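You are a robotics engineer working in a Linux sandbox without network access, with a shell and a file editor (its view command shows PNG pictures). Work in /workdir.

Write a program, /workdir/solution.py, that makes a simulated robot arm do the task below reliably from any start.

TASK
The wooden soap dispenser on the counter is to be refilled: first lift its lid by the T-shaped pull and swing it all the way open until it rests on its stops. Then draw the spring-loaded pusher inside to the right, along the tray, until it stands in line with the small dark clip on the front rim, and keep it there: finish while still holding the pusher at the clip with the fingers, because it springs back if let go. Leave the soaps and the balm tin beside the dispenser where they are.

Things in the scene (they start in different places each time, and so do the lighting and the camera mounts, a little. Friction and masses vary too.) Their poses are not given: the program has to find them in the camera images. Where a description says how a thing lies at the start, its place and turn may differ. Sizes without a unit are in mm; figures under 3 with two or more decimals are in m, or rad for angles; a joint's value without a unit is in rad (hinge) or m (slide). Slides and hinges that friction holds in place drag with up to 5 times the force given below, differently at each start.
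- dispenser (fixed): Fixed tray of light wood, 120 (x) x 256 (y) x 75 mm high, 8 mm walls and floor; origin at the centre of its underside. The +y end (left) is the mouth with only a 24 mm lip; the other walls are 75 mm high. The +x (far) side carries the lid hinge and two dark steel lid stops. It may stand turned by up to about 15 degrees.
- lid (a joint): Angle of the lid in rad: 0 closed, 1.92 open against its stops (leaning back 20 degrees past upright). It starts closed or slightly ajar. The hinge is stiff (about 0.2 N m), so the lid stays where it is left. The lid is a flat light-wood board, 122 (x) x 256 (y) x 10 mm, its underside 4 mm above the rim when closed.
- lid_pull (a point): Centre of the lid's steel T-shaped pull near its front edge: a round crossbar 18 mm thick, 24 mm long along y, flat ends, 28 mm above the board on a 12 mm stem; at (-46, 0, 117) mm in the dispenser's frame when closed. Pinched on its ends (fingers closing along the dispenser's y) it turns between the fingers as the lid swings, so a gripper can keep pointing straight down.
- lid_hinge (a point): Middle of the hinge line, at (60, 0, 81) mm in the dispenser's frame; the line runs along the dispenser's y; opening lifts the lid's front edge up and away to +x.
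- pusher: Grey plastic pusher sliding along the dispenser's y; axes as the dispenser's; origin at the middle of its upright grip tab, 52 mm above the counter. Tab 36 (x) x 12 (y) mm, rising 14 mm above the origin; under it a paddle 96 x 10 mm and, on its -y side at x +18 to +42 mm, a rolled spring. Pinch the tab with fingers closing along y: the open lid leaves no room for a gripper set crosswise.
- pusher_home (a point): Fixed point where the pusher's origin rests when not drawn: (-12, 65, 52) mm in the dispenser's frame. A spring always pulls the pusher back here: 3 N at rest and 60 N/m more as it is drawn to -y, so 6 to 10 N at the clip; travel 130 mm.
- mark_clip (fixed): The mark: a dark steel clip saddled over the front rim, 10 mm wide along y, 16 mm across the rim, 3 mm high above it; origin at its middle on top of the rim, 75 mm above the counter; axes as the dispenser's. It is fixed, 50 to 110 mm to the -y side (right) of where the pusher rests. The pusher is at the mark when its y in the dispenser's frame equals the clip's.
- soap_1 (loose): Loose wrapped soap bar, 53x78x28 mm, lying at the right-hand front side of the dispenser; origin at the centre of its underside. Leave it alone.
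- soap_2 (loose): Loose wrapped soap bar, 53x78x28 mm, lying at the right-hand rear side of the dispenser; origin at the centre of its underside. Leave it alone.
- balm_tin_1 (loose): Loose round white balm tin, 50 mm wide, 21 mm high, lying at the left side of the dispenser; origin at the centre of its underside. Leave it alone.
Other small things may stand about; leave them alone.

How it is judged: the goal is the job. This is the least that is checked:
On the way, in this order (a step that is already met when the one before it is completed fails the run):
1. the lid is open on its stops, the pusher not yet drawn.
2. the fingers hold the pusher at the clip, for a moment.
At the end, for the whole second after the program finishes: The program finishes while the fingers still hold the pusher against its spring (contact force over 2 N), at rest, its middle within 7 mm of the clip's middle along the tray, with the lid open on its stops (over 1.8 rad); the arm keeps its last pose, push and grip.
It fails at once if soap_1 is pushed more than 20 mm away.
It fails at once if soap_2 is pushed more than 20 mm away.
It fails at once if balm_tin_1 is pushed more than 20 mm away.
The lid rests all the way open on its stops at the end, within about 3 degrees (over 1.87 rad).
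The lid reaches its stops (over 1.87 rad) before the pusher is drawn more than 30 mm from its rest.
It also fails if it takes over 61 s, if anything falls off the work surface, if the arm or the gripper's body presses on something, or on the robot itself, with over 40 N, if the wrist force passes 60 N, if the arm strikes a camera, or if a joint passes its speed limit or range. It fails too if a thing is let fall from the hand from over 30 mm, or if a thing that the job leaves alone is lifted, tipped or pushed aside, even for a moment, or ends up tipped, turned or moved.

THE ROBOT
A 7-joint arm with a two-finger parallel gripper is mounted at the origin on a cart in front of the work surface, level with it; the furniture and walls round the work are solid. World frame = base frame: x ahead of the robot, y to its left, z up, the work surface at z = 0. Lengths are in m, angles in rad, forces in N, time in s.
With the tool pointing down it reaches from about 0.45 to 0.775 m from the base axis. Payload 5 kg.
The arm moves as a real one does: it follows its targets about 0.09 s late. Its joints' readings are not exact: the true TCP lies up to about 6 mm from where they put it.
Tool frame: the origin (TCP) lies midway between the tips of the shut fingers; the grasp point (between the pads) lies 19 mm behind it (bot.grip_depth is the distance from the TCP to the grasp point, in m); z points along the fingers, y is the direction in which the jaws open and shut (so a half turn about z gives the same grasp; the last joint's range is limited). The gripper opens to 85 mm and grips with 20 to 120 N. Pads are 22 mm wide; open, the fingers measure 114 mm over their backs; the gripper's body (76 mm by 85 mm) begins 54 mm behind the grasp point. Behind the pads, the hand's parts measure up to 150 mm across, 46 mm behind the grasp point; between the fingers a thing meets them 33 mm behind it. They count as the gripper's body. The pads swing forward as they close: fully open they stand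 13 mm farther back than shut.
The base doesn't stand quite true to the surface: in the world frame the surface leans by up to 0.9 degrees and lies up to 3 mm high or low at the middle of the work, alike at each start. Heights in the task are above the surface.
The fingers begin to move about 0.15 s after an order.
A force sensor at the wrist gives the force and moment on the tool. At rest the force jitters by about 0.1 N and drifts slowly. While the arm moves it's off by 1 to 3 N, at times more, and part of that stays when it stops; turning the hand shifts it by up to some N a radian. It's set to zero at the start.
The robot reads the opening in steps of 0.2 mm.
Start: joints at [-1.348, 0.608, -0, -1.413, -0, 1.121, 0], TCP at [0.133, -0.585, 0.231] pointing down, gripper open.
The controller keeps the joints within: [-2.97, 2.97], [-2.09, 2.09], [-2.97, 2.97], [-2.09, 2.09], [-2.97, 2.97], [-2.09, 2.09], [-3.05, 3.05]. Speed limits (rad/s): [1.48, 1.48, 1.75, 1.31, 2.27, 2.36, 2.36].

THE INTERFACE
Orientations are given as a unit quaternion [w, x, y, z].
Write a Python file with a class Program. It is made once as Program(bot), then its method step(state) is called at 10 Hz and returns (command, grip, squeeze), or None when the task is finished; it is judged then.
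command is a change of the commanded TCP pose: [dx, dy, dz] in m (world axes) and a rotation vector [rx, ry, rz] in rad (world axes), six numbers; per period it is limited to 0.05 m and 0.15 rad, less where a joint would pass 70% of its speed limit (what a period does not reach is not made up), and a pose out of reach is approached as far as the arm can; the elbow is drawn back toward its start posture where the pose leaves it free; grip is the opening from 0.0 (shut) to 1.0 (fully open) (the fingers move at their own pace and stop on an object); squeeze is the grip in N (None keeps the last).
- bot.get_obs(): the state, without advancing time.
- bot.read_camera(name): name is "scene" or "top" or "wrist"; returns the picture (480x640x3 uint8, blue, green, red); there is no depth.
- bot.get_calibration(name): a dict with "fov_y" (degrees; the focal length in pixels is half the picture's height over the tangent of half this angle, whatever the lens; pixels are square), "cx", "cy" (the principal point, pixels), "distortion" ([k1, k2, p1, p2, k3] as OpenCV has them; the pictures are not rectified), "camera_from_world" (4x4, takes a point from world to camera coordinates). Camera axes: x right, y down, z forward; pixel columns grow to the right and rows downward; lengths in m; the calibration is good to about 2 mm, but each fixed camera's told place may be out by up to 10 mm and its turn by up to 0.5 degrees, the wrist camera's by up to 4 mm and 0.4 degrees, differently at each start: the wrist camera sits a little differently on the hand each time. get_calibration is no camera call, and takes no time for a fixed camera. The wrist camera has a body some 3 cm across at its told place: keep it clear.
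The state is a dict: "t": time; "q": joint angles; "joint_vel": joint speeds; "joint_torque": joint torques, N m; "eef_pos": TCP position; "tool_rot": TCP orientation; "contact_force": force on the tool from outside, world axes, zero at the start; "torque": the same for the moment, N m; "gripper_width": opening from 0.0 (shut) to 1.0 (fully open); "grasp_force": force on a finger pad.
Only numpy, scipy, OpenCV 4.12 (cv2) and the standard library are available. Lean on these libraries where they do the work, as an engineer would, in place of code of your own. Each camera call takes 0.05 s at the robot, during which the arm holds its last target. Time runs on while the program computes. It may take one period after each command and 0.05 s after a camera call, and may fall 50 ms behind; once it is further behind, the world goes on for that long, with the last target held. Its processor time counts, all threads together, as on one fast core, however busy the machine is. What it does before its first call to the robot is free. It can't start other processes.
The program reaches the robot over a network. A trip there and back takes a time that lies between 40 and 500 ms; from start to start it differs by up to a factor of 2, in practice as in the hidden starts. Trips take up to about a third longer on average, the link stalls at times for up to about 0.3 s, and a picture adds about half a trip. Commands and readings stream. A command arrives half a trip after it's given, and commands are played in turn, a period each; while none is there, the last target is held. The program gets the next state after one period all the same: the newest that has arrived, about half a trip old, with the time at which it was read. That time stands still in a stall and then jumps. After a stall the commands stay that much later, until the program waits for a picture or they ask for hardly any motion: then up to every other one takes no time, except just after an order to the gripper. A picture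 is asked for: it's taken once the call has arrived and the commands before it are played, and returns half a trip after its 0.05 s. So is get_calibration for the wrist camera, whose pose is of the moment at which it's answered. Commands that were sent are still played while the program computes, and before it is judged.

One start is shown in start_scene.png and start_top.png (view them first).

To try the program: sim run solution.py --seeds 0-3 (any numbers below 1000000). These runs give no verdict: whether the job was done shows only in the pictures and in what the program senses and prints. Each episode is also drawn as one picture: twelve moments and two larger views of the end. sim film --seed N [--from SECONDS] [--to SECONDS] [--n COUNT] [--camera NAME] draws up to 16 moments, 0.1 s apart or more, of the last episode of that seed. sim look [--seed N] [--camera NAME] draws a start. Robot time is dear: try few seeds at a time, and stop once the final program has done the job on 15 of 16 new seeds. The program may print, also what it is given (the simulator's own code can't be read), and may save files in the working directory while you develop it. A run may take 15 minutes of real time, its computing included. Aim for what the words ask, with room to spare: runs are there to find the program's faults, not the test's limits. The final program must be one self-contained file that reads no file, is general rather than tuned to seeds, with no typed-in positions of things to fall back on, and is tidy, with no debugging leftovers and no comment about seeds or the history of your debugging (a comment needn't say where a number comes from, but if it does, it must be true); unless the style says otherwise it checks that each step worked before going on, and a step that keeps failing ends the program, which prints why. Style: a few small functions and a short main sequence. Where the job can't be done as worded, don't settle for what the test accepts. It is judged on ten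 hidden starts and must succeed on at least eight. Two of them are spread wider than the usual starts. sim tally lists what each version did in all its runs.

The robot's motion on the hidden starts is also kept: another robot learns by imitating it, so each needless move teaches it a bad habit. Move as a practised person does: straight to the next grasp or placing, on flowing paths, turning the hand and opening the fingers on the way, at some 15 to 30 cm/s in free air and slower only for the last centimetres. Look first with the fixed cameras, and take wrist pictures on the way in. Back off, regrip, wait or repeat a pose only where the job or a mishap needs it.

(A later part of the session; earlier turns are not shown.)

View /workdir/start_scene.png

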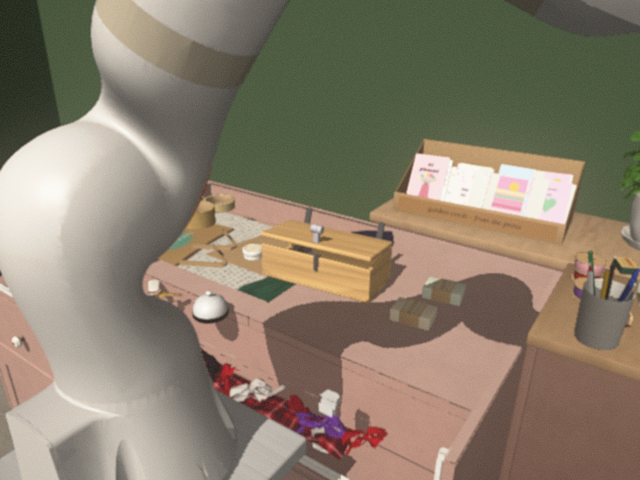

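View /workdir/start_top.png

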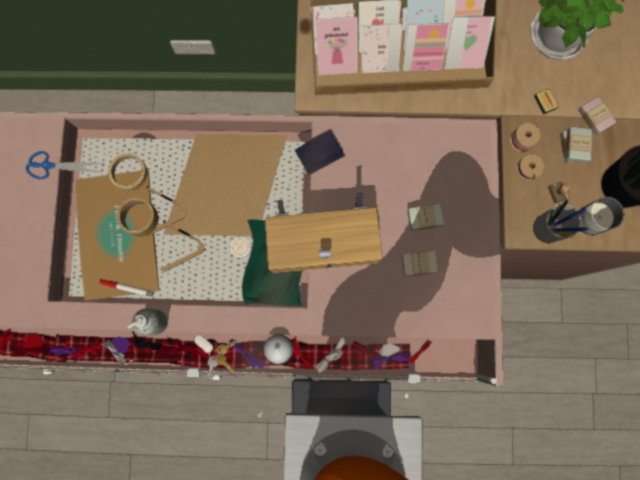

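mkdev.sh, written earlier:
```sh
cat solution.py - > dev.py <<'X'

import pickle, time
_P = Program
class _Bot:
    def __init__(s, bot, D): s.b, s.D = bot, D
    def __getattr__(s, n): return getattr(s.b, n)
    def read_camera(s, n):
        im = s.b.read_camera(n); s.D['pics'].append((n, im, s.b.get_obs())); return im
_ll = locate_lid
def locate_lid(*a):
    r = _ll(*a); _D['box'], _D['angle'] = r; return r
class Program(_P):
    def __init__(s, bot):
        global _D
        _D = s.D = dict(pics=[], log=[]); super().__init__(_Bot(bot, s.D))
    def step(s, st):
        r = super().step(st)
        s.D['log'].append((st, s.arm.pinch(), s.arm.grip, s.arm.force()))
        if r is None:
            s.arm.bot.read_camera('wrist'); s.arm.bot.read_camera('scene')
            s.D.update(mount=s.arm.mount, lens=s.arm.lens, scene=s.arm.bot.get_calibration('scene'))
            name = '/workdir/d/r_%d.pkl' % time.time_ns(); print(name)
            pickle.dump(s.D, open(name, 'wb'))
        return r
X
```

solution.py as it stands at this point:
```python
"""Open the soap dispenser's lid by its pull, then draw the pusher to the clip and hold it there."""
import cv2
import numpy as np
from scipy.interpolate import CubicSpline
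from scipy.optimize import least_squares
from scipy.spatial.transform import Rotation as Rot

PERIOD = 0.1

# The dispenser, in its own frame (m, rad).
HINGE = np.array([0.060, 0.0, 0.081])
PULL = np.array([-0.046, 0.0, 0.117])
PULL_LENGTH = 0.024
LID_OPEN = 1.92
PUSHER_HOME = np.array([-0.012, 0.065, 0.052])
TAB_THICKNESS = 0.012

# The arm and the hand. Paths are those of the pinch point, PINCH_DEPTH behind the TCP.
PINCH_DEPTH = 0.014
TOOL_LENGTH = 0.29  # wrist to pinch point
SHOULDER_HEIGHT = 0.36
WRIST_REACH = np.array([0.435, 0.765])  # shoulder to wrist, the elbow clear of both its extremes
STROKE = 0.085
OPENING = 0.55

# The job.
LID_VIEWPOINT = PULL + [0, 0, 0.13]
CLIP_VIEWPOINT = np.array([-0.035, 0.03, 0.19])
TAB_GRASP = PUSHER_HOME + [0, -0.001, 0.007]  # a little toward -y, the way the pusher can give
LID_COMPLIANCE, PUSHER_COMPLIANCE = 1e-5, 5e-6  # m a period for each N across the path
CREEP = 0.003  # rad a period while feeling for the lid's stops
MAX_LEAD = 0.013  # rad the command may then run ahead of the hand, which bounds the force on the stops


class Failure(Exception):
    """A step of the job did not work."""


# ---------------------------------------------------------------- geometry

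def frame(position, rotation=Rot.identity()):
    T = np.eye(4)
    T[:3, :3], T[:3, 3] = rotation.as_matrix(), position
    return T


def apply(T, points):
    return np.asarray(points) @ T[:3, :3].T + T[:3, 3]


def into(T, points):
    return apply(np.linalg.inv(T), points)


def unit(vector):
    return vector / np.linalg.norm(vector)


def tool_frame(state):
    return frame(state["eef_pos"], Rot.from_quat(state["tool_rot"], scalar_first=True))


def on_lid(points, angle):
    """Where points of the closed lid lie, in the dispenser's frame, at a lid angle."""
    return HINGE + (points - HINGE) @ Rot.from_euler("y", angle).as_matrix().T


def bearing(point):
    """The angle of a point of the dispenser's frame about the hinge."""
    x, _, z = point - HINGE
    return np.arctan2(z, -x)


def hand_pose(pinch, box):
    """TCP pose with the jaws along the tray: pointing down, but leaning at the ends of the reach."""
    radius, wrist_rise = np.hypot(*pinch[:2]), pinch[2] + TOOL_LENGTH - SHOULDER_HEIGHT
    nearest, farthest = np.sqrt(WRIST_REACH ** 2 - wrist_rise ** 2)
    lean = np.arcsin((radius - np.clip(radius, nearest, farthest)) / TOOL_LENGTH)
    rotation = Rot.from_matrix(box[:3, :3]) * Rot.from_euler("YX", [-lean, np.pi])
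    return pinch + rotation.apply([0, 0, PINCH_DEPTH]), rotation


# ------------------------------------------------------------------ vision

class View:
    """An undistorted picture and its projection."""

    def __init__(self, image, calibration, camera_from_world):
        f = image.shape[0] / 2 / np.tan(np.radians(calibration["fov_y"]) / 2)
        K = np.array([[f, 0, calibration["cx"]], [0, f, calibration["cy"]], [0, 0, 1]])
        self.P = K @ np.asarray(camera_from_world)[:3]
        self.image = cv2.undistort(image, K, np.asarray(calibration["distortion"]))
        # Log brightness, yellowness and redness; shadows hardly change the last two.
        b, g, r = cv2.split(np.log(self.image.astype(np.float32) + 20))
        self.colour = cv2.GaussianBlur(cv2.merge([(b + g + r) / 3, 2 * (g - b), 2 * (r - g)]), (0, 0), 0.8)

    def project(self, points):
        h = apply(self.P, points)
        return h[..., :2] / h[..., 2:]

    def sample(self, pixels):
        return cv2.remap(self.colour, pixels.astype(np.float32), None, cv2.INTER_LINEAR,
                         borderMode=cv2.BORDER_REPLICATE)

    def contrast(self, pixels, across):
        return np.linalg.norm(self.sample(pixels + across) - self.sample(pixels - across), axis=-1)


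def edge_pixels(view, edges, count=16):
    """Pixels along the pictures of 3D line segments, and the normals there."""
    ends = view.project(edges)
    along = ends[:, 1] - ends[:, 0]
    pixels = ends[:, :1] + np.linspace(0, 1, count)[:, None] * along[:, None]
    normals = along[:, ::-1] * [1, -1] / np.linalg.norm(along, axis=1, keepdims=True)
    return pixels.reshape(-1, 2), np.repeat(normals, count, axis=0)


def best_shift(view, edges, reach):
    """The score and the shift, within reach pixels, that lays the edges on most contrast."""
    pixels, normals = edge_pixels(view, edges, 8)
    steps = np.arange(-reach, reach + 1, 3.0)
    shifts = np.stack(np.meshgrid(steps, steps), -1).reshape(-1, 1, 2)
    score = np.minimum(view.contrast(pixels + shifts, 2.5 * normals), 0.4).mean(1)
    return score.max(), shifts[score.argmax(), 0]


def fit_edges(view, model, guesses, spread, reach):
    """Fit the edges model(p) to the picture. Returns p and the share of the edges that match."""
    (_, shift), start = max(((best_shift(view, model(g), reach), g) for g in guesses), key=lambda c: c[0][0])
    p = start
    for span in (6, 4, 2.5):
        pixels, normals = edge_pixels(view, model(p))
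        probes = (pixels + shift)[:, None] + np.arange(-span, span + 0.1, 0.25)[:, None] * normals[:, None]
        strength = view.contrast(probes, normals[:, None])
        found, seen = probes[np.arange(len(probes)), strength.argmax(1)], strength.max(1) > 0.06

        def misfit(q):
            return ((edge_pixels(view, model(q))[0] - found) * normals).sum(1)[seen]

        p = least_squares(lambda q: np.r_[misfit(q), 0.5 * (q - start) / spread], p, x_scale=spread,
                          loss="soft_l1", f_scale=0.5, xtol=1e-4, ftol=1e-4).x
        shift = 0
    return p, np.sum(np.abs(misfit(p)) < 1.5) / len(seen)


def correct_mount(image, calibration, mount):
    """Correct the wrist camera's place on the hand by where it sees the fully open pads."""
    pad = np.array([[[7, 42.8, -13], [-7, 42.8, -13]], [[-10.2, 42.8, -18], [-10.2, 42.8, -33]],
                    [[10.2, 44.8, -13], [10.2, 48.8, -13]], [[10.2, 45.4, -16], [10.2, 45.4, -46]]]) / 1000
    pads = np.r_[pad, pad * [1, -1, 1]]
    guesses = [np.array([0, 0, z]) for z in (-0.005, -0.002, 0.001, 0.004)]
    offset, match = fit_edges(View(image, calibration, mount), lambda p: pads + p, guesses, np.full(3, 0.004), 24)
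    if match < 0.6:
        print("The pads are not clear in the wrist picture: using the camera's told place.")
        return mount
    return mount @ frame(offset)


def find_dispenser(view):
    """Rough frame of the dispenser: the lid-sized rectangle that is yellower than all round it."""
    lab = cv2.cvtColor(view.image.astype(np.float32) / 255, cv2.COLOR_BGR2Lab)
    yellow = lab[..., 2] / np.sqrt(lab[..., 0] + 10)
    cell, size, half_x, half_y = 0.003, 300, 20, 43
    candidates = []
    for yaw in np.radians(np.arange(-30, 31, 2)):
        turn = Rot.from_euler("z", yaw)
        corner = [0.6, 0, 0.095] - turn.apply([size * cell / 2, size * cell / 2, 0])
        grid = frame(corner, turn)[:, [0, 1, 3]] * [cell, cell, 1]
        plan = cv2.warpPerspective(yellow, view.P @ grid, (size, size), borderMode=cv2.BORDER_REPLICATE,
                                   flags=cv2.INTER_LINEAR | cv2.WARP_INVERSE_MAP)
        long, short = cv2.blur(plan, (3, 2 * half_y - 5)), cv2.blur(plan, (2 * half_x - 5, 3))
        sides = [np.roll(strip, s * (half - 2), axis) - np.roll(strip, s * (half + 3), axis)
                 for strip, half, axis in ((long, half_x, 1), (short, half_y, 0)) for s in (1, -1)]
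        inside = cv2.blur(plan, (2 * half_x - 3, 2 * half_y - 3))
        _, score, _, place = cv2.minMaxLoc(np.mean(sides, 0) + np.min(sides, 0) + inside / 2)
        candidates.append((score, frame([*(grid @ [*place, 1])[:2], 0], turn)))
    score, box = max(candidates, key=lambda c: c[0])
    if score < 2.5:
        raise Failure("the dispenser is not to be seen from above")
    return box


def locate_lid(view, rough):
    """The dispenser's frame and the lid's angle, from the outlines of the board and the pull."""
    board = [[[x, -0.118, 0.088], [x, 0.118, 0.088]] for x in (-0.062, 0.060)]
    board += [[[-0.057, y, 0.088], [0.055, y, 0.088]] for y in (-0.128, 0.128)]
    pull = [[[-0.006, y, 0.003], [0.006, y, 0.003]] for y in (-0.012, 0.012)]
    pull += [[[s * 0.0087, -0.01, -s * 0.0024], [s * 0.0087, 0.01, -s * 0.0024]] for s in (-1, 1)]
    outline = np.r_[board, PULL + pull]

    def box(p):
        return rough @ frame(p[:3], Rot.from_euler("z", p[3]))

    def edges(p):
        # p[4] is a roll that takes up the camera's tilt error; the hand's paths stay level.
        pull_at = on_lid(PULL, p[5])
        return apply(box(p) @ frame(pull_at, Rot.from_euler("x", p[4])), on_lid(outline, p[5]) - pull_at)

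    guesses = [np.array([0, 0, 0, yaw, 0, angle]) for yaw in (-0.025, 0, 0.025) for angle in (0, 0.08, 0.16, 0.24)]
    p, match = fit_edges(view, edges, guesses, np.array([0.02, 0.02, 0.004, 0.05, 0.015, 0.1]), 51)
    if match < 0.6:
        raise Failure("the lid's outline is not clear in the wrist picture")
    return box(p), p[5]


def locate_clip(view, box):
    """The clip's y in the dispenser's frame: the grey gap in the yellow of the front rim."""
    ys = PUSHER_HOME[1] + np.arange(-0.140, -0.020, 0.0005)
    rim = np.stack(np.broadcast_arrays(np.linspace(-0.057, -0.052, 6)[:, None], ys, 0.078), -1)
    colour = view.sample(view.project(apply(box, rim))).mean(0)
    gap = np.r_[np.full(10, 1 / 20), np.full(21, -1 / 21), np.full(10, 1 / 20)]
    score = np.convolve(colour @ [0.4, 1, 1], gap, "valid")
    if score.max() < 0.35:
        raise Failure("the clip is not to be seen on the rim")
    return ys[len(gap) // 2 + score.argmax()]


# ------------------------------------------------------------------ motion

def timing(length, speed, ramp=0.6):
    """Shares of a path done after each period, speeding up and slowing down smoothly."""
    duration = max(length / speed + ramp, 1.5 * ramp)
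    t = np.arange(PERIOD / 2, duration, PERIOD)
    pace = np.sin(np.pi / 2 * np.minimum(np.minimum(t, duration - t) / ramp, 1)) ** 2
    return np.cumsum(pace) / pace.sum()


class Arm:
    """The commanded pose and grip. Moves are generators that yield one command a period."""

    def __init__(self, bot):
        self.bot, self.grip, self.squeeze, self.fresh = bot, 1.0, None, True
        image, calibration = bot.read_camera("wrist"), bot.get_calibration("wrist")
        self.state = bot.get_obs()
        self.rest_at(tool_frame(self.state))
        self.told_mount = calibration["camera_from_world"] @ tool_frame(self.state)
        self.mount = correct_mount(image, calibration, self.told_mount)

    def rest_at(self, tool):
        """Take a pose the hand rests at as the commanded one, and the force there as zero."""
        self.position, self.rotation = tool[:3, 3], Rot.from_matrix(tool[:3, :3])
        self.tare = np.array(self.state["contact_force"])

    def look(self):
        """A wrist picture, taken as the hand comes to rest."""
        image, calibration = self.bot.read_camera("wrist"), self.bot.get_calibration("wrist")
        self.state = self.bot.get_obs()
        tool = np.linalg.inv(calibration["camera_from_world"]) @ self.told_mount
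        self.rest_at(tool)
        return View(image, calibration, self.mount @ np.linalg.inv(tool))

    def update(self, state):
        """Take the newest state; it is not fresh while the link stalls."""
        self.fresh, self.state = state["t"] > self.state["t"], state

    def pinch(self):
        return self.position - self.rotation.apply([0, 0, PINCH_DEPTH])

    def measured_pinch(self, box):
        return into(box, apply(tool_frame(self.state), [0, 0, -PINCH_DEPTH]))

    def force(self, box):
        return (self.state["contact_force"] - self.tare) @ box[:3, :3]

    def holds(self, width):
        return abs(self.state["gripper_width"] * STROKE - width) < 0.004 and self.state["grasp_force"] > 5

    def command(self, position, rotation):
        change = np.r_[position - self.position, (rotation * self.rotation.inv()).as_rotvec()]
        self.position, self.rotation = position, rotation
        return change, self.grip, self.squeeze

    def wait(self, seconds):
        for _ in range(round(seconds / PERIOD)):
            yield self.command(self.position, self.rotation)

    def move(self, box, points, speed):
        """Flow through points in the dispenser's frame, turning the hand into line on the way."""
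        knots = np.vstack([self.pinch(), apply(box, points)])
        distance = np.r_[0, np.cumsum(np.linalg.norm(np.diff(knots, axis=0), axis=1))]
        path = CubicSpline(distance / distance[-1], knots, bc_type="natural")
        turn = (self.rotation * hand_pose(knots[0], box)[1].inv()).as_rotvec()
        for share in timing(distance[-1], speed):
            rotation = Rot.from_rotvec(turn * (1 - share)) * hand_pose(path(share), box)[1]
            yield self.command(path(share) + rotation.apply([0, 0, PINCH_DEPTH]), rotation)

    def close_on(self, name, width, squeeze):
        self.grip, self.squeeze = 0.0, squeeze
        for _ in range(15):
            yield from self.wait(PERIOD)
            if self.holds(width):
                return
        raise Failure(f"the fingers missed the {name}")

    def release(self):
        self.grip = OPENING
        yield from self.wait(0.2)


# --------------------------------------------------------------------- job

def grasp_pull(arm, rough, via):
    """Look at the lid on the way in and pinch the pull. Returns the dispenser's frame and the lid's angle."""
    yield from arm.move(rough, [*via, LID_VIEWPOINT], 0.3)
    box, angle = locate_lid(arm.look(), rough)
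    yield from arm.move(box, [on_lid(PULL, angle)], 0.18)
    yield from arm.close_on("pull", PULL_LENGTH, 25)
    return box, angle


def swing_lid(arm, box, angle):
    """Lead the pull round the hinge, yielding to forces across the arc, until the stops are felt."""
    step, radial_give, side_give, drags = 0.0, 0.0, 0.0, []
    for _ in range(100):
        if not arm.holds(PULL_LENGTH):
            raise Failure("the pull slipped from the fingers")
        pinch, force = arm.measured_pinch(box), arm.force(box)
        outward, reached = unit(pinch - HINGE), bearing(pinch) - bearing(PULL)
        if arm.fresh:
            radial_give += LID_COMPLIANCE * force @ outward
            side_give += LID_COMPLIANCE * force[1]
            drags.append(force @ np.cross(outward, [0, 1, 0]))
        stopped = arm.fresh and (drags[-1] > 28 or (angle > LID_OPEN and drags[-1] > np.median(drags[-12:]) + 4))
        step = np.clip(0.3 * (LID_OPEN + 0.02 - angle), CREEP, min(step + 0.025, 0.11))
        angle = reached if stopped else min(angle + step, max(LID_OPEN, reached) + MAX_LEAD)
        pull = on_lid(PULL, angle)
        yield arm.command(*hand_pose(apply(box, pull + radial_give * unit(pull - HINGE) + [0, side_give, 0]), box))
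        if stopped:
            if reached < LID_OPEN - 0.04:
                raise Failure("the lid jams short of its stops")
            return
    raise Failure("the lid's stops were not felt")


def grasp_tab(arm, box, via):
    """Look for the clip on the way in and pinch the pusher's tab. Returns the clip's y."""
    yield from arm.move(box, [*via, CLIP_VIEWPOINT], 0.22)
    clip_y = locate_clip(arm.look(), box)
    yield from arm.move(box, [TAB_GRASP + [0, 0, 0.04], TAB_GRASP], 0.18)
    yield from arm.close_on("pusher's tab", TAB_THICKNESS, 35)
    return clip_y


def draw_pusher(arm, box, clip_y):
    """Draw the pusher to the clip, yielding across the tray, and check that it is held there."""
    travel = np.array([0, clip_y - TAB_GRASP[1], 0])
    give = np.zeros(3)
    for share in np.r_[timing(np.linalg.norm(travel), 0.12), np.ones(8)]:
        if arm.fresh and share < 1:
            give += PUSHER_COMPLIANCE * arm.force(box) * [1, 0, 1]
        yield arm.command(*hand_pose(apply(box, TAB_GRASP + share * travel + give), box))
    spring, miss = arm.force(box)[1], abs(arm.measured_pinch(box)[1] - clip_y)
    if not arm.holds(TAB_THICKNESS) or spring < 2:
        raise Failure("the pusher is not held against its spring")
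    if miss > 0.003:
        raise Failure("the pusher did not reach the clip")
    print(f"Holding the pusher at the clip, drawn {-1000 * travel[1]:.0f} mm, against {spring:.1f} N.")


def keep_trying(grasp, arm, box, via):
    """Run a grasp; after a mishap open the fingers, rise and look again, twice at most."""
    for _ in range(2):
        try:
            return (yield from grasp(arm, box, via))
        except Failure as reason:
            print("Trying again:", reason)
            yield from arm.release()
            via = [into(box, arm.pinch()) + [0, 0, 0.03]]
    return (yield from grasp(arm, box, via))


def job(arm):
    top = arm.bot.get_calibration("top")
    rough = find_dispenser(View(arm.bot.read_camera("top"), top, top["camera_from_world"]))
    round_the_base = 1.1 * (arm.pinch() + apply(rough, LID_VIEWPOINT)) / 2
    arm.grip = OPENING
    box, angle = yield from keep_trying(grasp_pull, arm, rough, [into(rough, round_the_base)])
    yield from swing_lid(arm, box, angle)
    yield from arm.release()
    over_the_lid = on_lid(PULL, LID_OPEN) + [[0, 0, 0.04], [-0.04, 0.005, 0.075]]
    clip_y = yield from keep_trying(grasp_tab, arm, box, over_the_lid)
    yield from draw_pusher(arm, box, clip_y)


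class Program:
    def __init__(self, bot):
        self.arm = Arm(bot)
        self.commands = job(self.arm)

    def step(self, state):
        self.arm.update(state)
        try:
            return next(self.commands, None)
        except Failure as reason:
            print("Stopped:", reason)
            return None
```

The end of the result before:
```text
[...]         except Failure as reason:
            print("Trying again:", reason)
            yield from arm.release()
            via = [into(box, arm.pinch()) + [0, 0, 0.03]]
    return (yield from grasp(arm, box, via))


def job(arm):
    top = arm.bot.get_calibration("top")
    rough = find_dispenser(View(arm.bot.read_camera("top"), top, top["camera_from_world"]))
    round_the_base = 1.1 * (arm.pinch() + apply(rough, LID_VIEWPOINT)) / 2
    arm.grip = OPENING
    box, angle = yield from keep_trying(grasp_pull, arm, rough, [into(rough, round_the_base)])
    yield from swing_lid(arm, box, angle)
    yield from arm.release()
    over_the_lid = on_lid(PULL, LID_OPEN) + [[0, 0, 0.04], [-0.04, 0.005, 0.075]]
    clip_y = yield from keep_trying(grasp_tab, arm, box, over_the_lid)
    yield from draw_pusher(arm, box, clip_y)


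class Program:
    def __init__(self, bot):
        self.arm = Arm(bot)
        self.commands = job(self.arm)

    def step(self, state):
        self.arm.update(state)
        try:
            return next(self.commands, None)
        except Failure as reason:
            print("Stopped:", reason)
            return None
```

```bash
cd /workdir; python3 - <<'E'
s=open('solution.py').read()
a="        stopped = arm.fresh and (drags[-1] > 28 or (angle > LID_OPEN and drags[-1] > np.median(drags[-12:]) + 4))\n"
assert a in s
s=s.replace(a,"""        near_stops = reached > LID_OPEN - 0.02
        stopped = arm.fresh and drags[-1] > (np.median(drags[-12:]) + 4 if near_stops else 28)
""")
open('solution.py','w').write(s)
E
sim run solution.py --seeds 100-107
```

```text
seed 100: ran (16.62 s, 0.15 s of it while the program computed)
  peaks (forces smoothed over 0.04 s; joint_speed as a share of its limit): {'wrist_N': 18.86, 'joint_speed': 0.67}
  printed:
    Holding the pusher at the clip, drawn 73 mm, against 7.3 N.
seed 101: ran (17.94 s, 0.21 s of it while the program computed)
  peaks (forces smoothed over 0.04 s; joint_speed as a share of its limit): {'wrist_N': 30.37, 'joint_speed': 0.7}
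  printed:
    Holding the pusher at the clip, drawn 53 mm, against 6.4 N.
seed 102: ran (17.82 s, 0.21 s of it while the program computed)
  peaks (forces smoothed over 0.04 s; joint_speed as a share of its limit): {'wrist_N': 27.03, 'joint_speed': 0.56}
  printed:
    Holding the pusher at the clip, drawn 83 mm, against 9.1 N.
seed 103: ran (17.23 s, 0.2 s of it while the program computed)
  peaks (forces smoothed over 0.04 s; joint_speed as a share of its limit): {'wrist_N': 27.24, 'joint_speed': 0.59}
  printed:
    Holding the pusher at the clip, drawn 103 mm, against 9.6 N.
seed 104: ran (16.72 s, 0.18 s of it while the program computed)
  peaks (forces smoothed over 0.04 s; joint_speed as a share of its limit): {'wrist_N': 19.17, 'joint_speed': 0.49}
  printed:
    Holding the pusher at the clip, drawn 65 mm, against 6.9 N.
seed 105: ran (17.36 s, 0.33 s of it while the program computed)
  peaks (forces smoothed over 0.04 s; joint_speed as a share of its limit): {'wrist_N': 25.93, 'joint_speed': 0.52}
  printed:
    Holding the pusher at the clip, drawn 96 mm, against 9.3 N.
seed 106: ran (17.72 s, 0.32 s of it while the program computed)
  peaks (forces smoothed over 0.04 s; joint_speed as a share of its limit): {'wrist_N': 24.78, 'joint_speed': 0.56}
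  printed:
    Holding the pusher at the clip, drawn 101 mm, against 9.5 N.
seed 107: ran (17.6 s, 0.24 s of it while the program computed)
  peaks (forces smoothed over 0.04 s; joint_speed as a share of its limit): {'wrist_N': 23.61, 'joint_speed': 0.67}
  printed:
    Holding the pusher at the clip, drawn 106 mm, against 9.8 N.
seed 100 drawn, picture: /workdir/pics/film_30_100.png
seed 101 drawn, picture: /workdir/pics/film_30_101.png
seed 102 drawn, picture: /workdir/pics/film_30_102.png
seed 103 drawn, picture: /workdir/pics/film_30_103.png
seed 104 drawn, picture: /workdir/pics/film_30_104.png
seed 105 drawn, picture: /workdir/pics/film_30_105.png
seed 106 drawn, picture: /workdir/pics/film_30_106.png
seed 107 drawn, picture: /workdir/pics/film_30_107.png
8 run
```

```bash
cd /workdir; sh mkdev.sh; mv d/r_* old; sim run dev.py --seeds 101 | head -3; python3 - <<'E'
import pickle,glob,numpy as np
np.set_printoptions(precision=2,suppress=True,linewidth=200)
D=pickle.load(open(glob.glob('d/r_*pkl')[0],'rb')); print(D['box'][:3,3])
for st,c,g,f in D['log']:
    r=np.abs(st['joint_vel'])/[1.48,1.48,1.75,1.31,2.27,2.36,2.36]
    if r.max()>.42: print(round(st['t'],2),r,st['eef_pos'],st['q'][3].round(2))
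E
```

View /workdir/pics/film_30_101.png

```text
seed 101: ran (18.42 s, 0.17 s of it while the program computed)
  peaks (forces smoothed over 0.04 s; joint_speed as a share of its limit): {'wrist_N': 30.83, 'joint_speed': 0.7}
  printed:
[0.63 0.13 0.  ]
7.31 [0.01 0.19 0.03 0.44 0.01 0.12 0.03] [0.68 0.14 0.18] -1.09
7.41 [0.01 0.22 0.03 0.46 0.01 0.12 0.03] [0.69 0.14 0.18] -1.03
7.51 [0.01 0.23 0.03 0.47 0.01 0.11 0.03] [0.7  0.14 0.18] -0.97
7.61 [0.01 0.25 0.03 0.48 0.01 0.11 0.03] [0.71 0.14 0.18] -0.9
7.71 [0.01 0.26 0.02 0.49 0.01 0.11 0.02] [0.73 0.14 0.18] -0.84
11.71 [0.03 0.31 0.01 0.44 0.01 0.03 0.02] [0.73 0.14 0.23] -0.78
11.81 [0.04 0.36 0.   0.67 0.   0.14 0.03] [0.71 0.15 0.23] -0.86
11.91 [0.05 0.32 0.   0.7  0.   0.19 0.04] [0.69 0.15 0.23] -0.95
12.02 [0.06 0.27 0.   0.7  0.   0.22 0.04] [0.67 0.15 0.23] -1.05
12.1 [0.07 0.24 0.   0.69 0.   0.23 0.05] [0.66 0.15 0.22] -1.12
12.2 [0.07 0.18 0.   0.63 0.   0.23 0.05] [0.64 0.16 0.21] -1.21
12.31 [0.06 0.12 0.   0.47 0.   0.18 0.04] [0.62 0.16 0.2 ] -1.29
```

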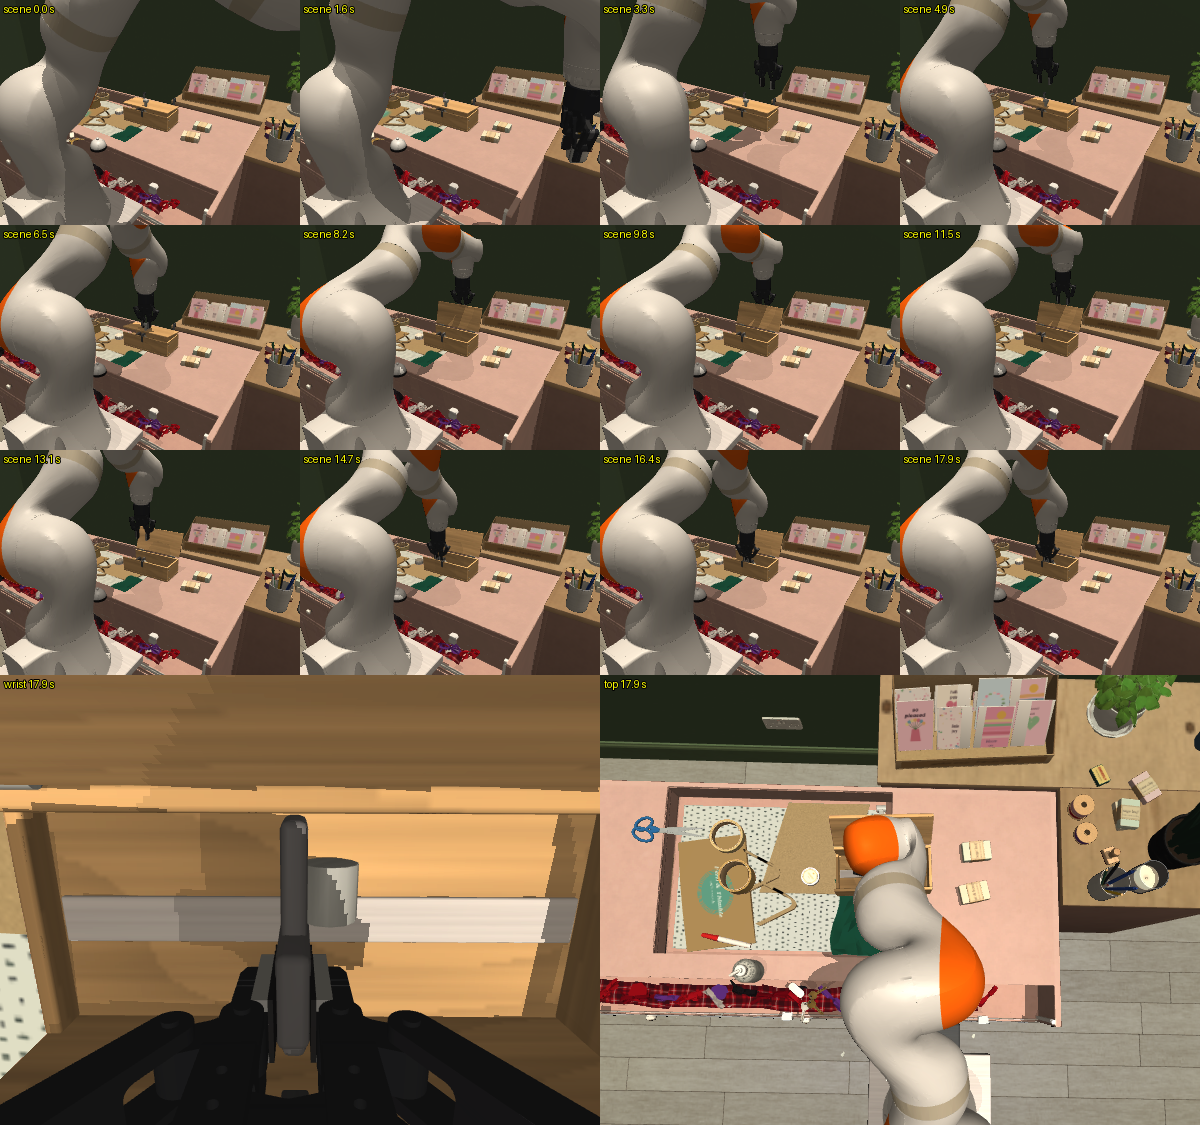

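```bash
cd /workdir; sed -i 's/CLIP_VIEWPOINT\], 0.22)/CLIP_VIEWPOINT], 0.17)/' solution.py; sim run solution.py --seeds 200-215 | tee d/final.txt | grep -v -e printed: -e drawn,; python3 - <<'E'
import cv2,numpy as np,re
F=re.findall(r'picture: (\S+)',open('d/final.txt').read()); I=[cv2.imread(f) for f in F]
W=[cv2.resize(i[675:,:600],(480,360)) for i in I]; S=[cv2.resize(i[450:675,900:][40:175,70:250],(480,360),interpolation=cv2.INTER_CUBIC) for i in I]
cv2.imwrite('d/t.png',np.vstack([np.hstack(W[k:k+4]) for k in range(0,16,4)]))
cv2.imwrite('d/s.png',np.vstack([np.hstack(S[k:k+4]) for k in range(0,16,4)]))
E
sim tally
```

View /workdir/d/t.png

View /workdir/d/s.png

```text
seed 200: ran (17.08 s, 0.17 s of it while the program computed)
  peaks (forces smoothed over 0.04 s; joint_speed as a share of its limit): {'wrist_N': 24.7, 'joint_speed': 0.42}
    Holding the pusher at the clip, drawn 77 mm, against 7.7 N.
seed 201: ran (17.58 s, 0.17 s of it while the program computed)
  peaks (forces smoothed over 0.04 s; joint_speed as a share of its limit): {'wrist_N': 30.02, 'joint_speed': 0.44}
    Holding the pusher at the clip, drawn 78 mm, against 8.4 N.
seed 202: ran (17.4 s, 0.15 s of it while the program computed)
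  peaks (forces smoothed over 0.04 s; joint_speed as a share of its limit): {'wrist_N': 30.48, 'joint_speed': 0.44}
    Holding the pusher at the clip, drawn 83 mm, against 8.4 N.
seed 203: ran (17.1 s, 0.19 s of it while the program computed)
  peaks (forces smoothed over 0.04 s; joint_speed as a share of its limit): {'wrist_N': 24.4, 'joint_speed': 0.42}
    Holding the pusher at the clip, drawn 56 mm, against 6.8 N.
seed 204: ran (18.52 s, 0.27 s of it while the program computed)
  peaks (forces smoothed over 0.04 s; joint_speed as a share of its limit): {'wrist_N': 29.64, 'joint_speed': 0.46}
    Holding the pusher at the clip, drawn 97 mm, against 9.7 N.
seed 205: ran (18.12 s, 0.28 s of it while the program computed)
  peaks (forces smoothed over 0.04 s; joint_speed as a share of its limit): {'wrist_N': 24.31, 'joint_speed': 0.49}
    Holding the pusher at the clip, drawn 101 mm, against 9.7 N.
seed 206: ran (17.48 s, 0.19 s of it while the program computed)
  peaks (forces smoothed over 0.04 s; joint_speed as a share of its limit): {'wrist_N': 25.33, 'joint_speed': 0.43}
    Holding the pusher at the clip, drawn 104 mm, against 9.8 N.
seed 207: ran (16.67 s, 0.17 s of it while the program computed)
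  peaks (forces smoothed over 0.04 s; joint_speed as a share of its limit): {'wrist_N': 21.71, 'joint_speed': 0.43}
    Holding the pusher at the clip, drawn 80 mm, against 8.3 N.
seed 208: ran (17.36 s, 0.16 s of it while the program computed)
  peaks (forces smoothed over 0.04 s; joint_speed as a share of its limit): {'wrist_N': 26.48, 'joint_speed': 0.49}
    Holding the pusher at the clip, drawn 61 mm, against 7.7 N.
seed 209: ran (18.62 s, 0.15 s of it while the program computed)
  peaks (forces smoothed over 0.04 s; joint_speed as a share of its limit): {'wrist_N': 29.57, 'joint_speed': 0.41}
    Holding the pusher at the clip, drawn 66 mm, against 7.5 N.
seed 210: ran (16.95 s, 0.17 s of it while the program computed)
  peaks (forces smoothed over 0.04 s; joint_speed as a share of its limit): {'wrist_N': 24.09, 'joint_speed': 0.5}
    Holding the pusher at the clip, drawn 76 mm, against 8.0 N.
seed 211: ran (18.44 s, 0.23 s of it while the program computed)
  peaks (forces smoothed over 0.04 s; joint_speed as a share of its limit): {'wrist_N': 32.38, 'joint_speed': 0.45}
    Holding the pusher at the clip, drawn 50 mm, against 6.8 N.
seed 212: ran (17.25 s, 0.1 s of it while the program computed)
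  peaks (forces smoothed over 0.04 s; joint_speed as a share of its limit): {'wrist_N': 28.46, 'joint_speed': 0.46}
    Holding the pusher at the clip, drawn 102 mm, against 10.1 N.
seed 213: ran (16.93 s, 0.17 s of it while the program computed)
  peaks (forces smoothed over 0.04 s; joint_speed as a share of its limit): {'wrist_N': 21.81, 'joint_speed': 0.61}
    Holding the pusher at the clip, drawn 59 mm, against 7.0 N.
seed 214: ran (16.98 s, 0.06 s of it while the program computed)
  peaks (forces smoothed over 0.04 s; joint_speed as a share of its limit): {'wrist_N': 26.66, 'joint_speed': 0.47}
    Holding the pusher at the clip, drawn 59 mm, against 7.1 N.
seed 215: ran (17.22 s, 0.3 s of it while the program computed)
  peaks (forces smoothed over 0.04 s; joint_speed as a share of its limit): {'wrist_N': 19.09, 'joint_speed': 0.44}
    Holding the pusher at the clip, drawn 104 mm, against 10.1 N.
16 run
version 1, grab.py: 2 runs, on seeds 0-1; peak wrist force 0 N, highest fall 0 mm, largest shift of a thing to be left alone 0 mm
version 2, explore.py: 8 runs, on seeds 0-7; peak wrist force 5 N, highest fall 0 mm, largest shift of a thing to be left alone 0 mm
version 3, dev.py: 2 runs, on seeds 0-1; peak wrist force 60 N, highest fall 0 mm, largest shift of a thing to be left alone 0 mm
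version 4, dev.py: 3 runs, on seeds 0-2; peak wrist force 30 N, highest fall 0 mm, largest shift of a thing to be left alone 0 mm
version 5, dev2.py: 4 runs, on seeds 7,22,26,28; peak wrist force 39 N, highest fall 0 mm, largest shift of a thing to be left alone 0 mm
version 6, dev2.py: 3 runs, on seeds 1,7,22; peak wrist force 26 N, highest fall 0 mm, largest shift of a thing to be left alone 0 mm
version 7, solution.py: 8 runs, on seeds 100-107; peak wrist force 30 N, highest fall 0 mm, largest shift of a thing to be left alone 0 mm
version 8, dev.py: 1 runs, on seeds 101; peak wrist force 31 N, highest fall 0 mm, largest shift of a thing to be left alone 0 mm
version 9, solution.py as it stands: 16 runs, on seeds 200-215; peak wrist force 32 N, highest fall 0 mm, largest shift of a thing to be left alone 0 mm
```

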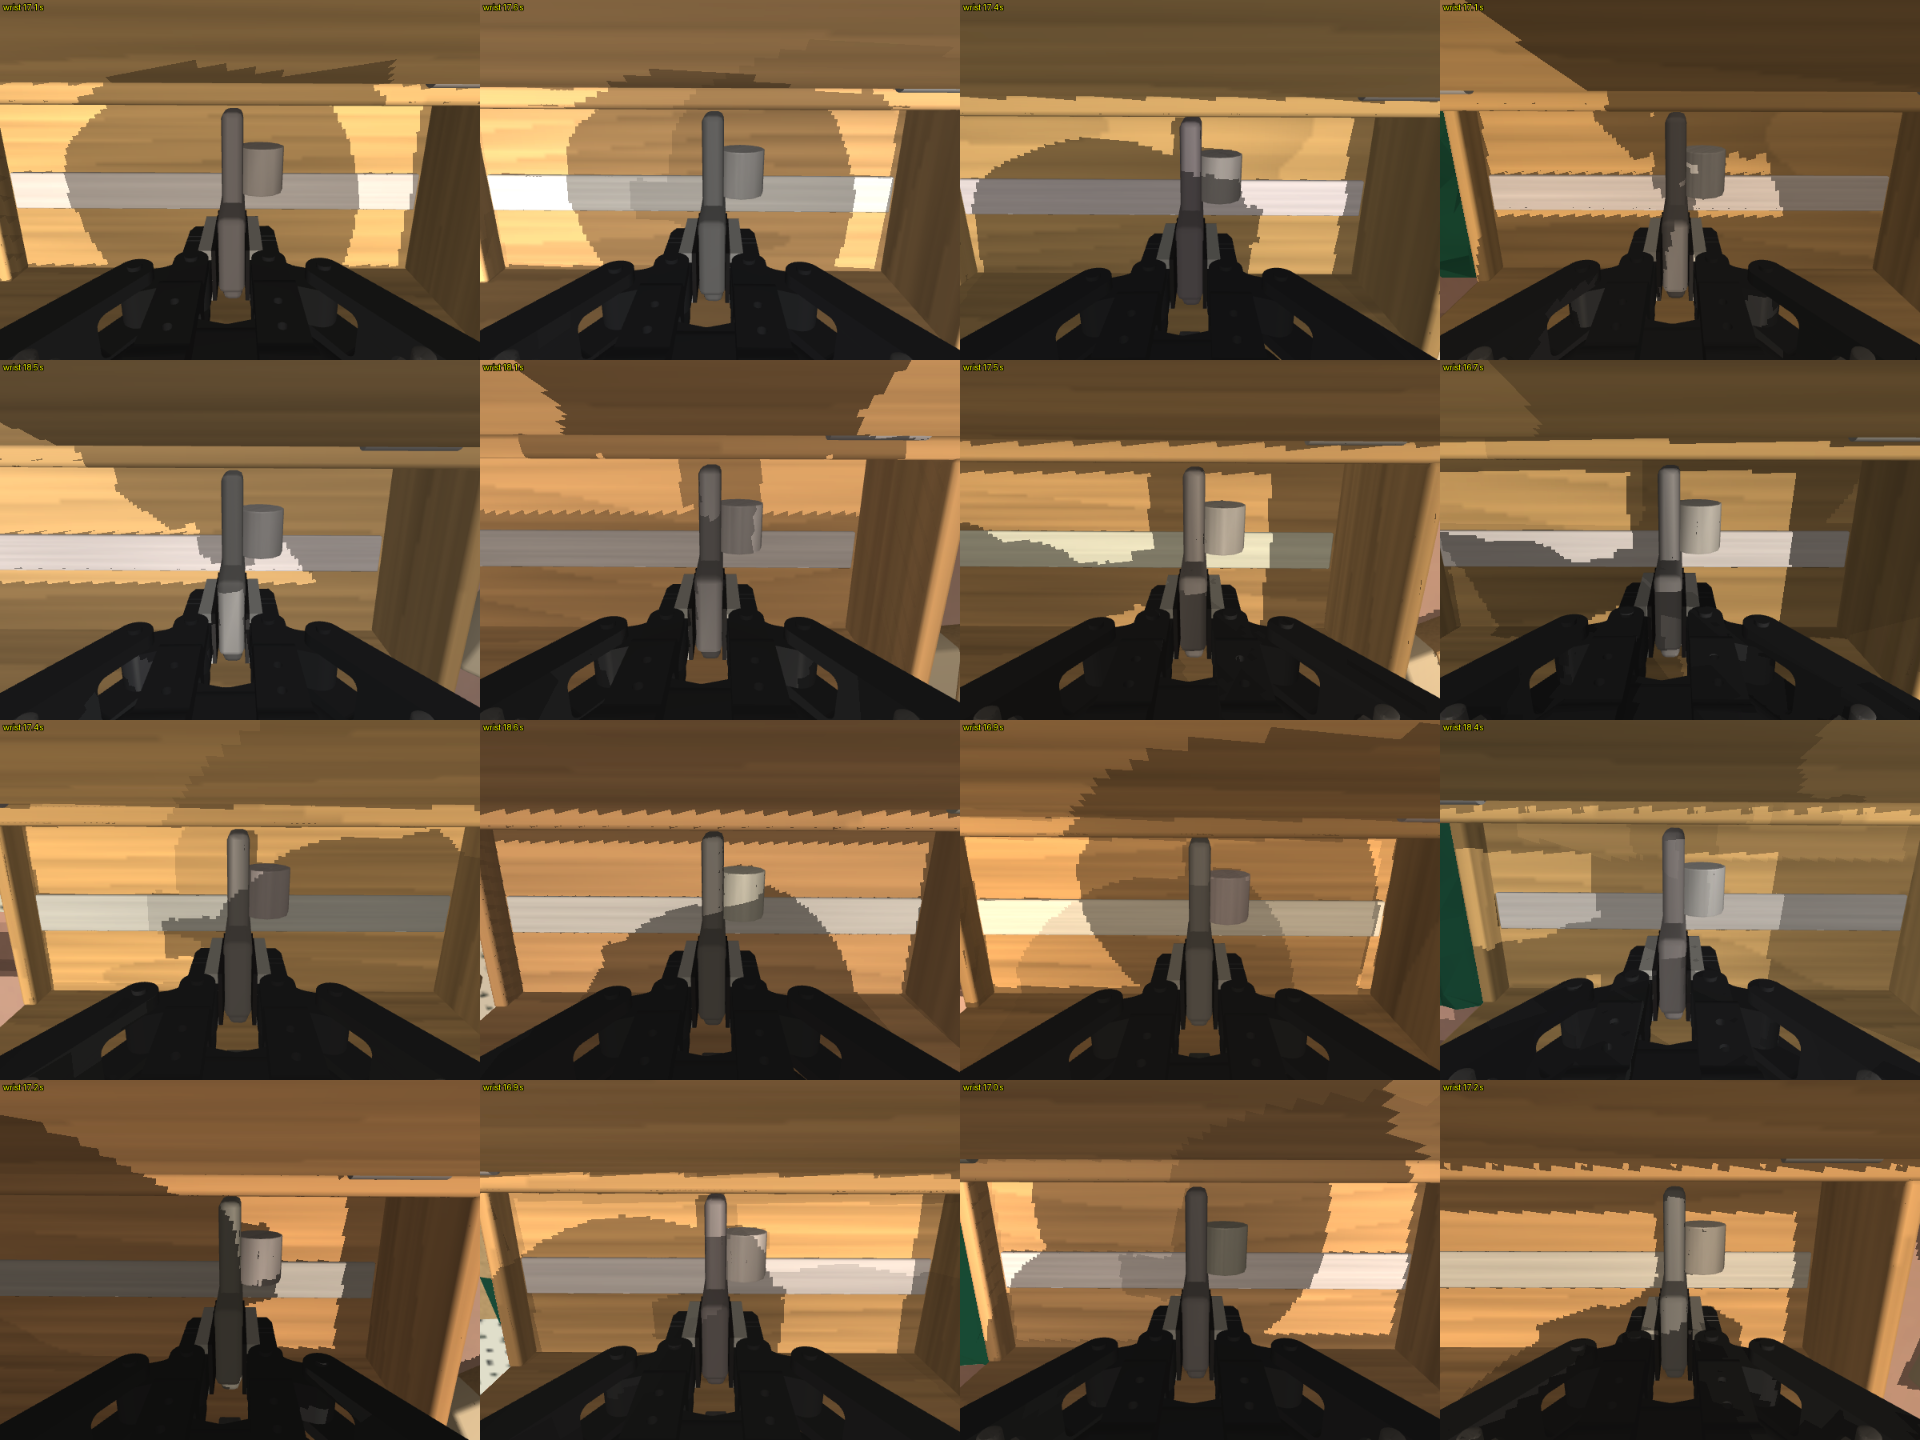

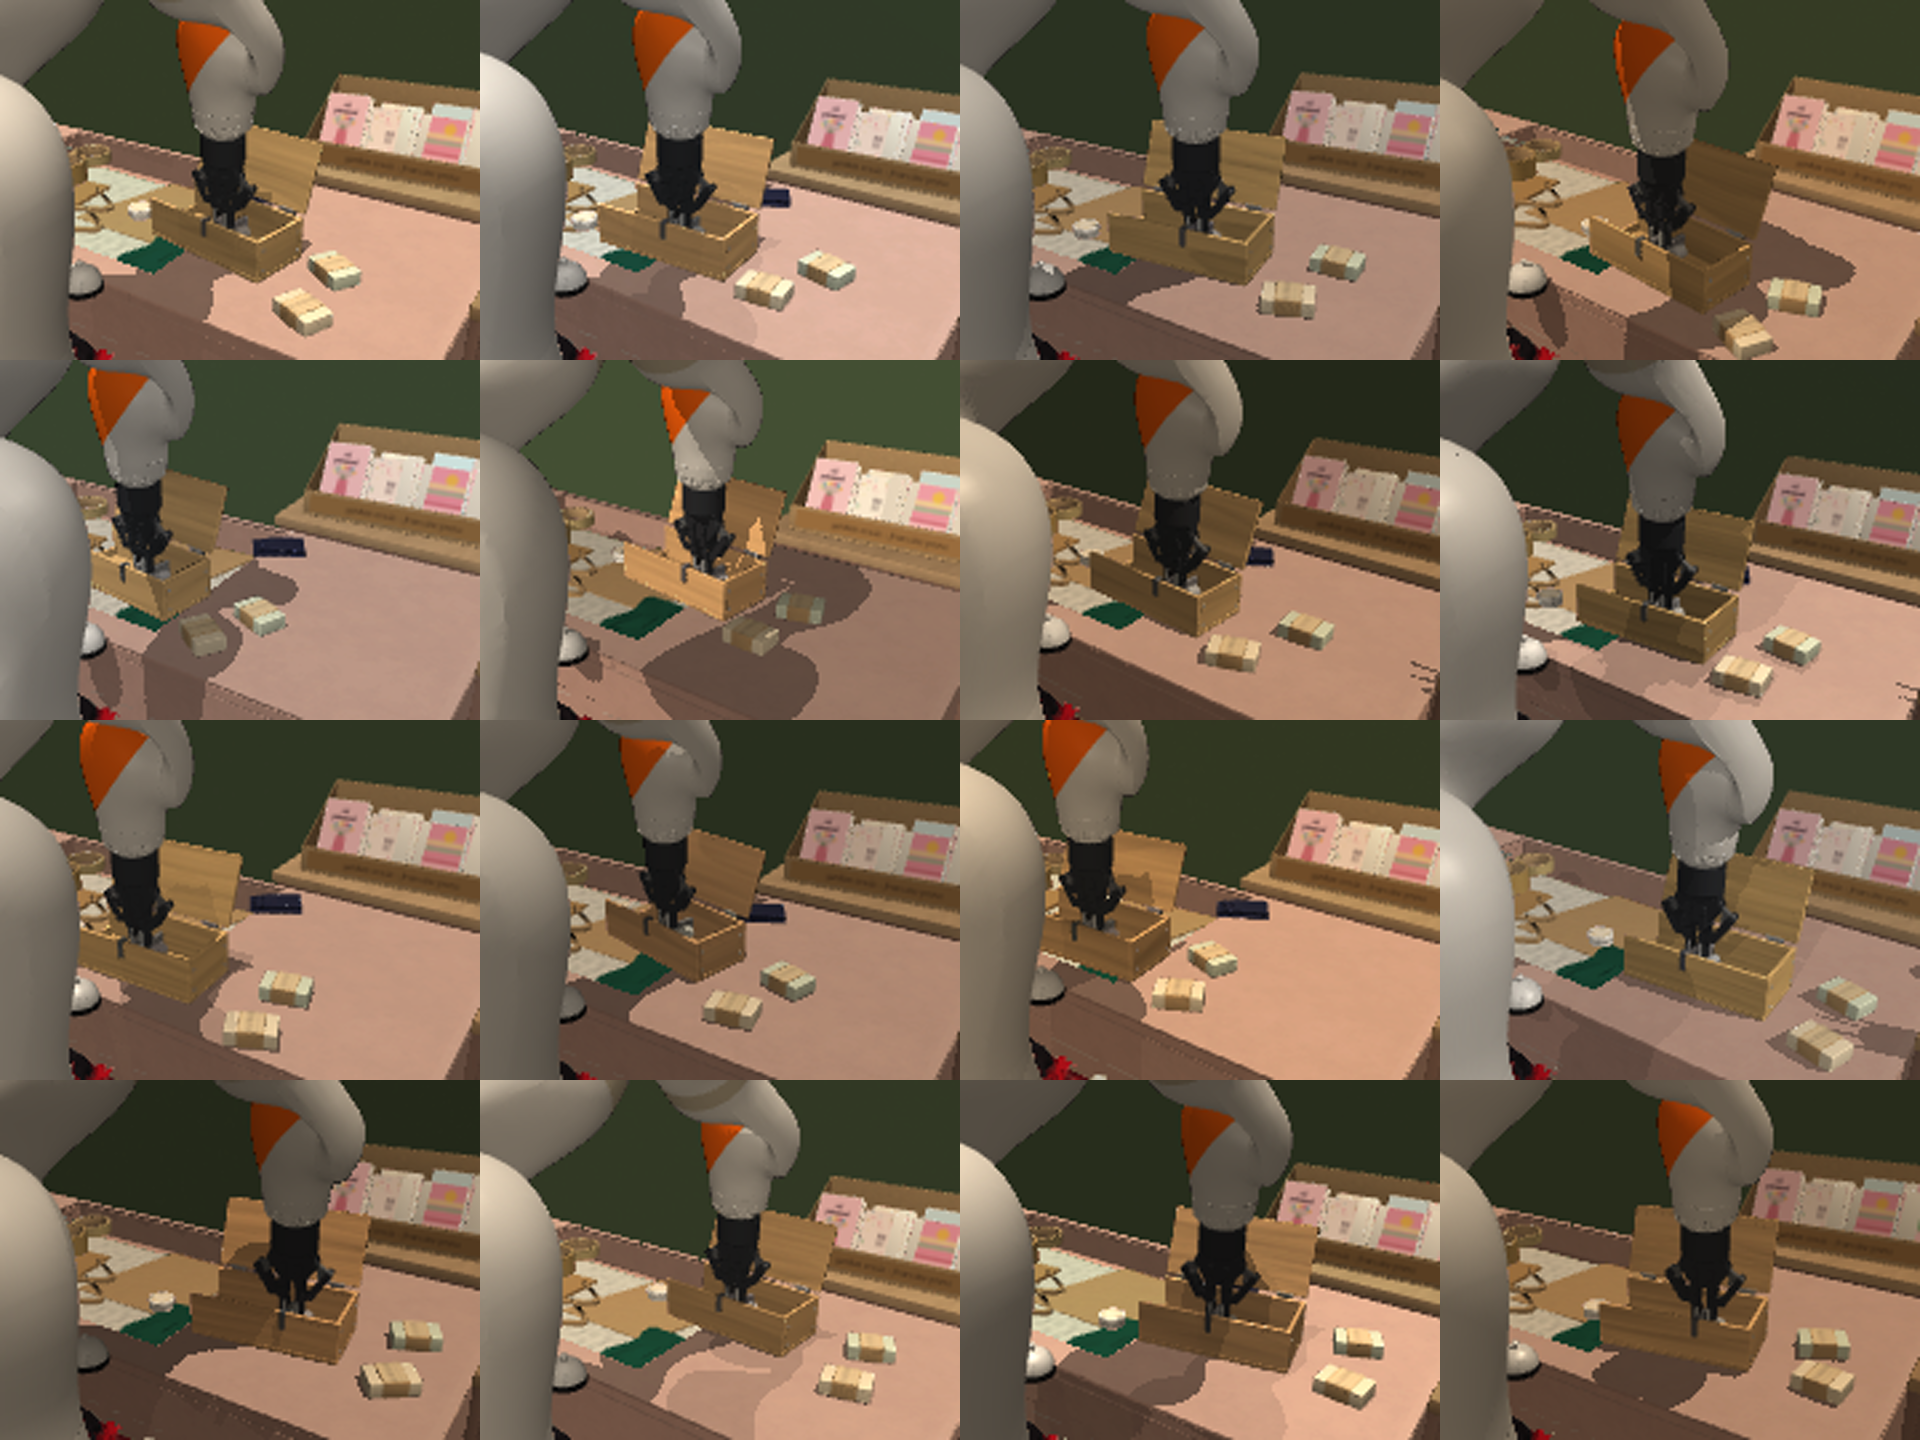

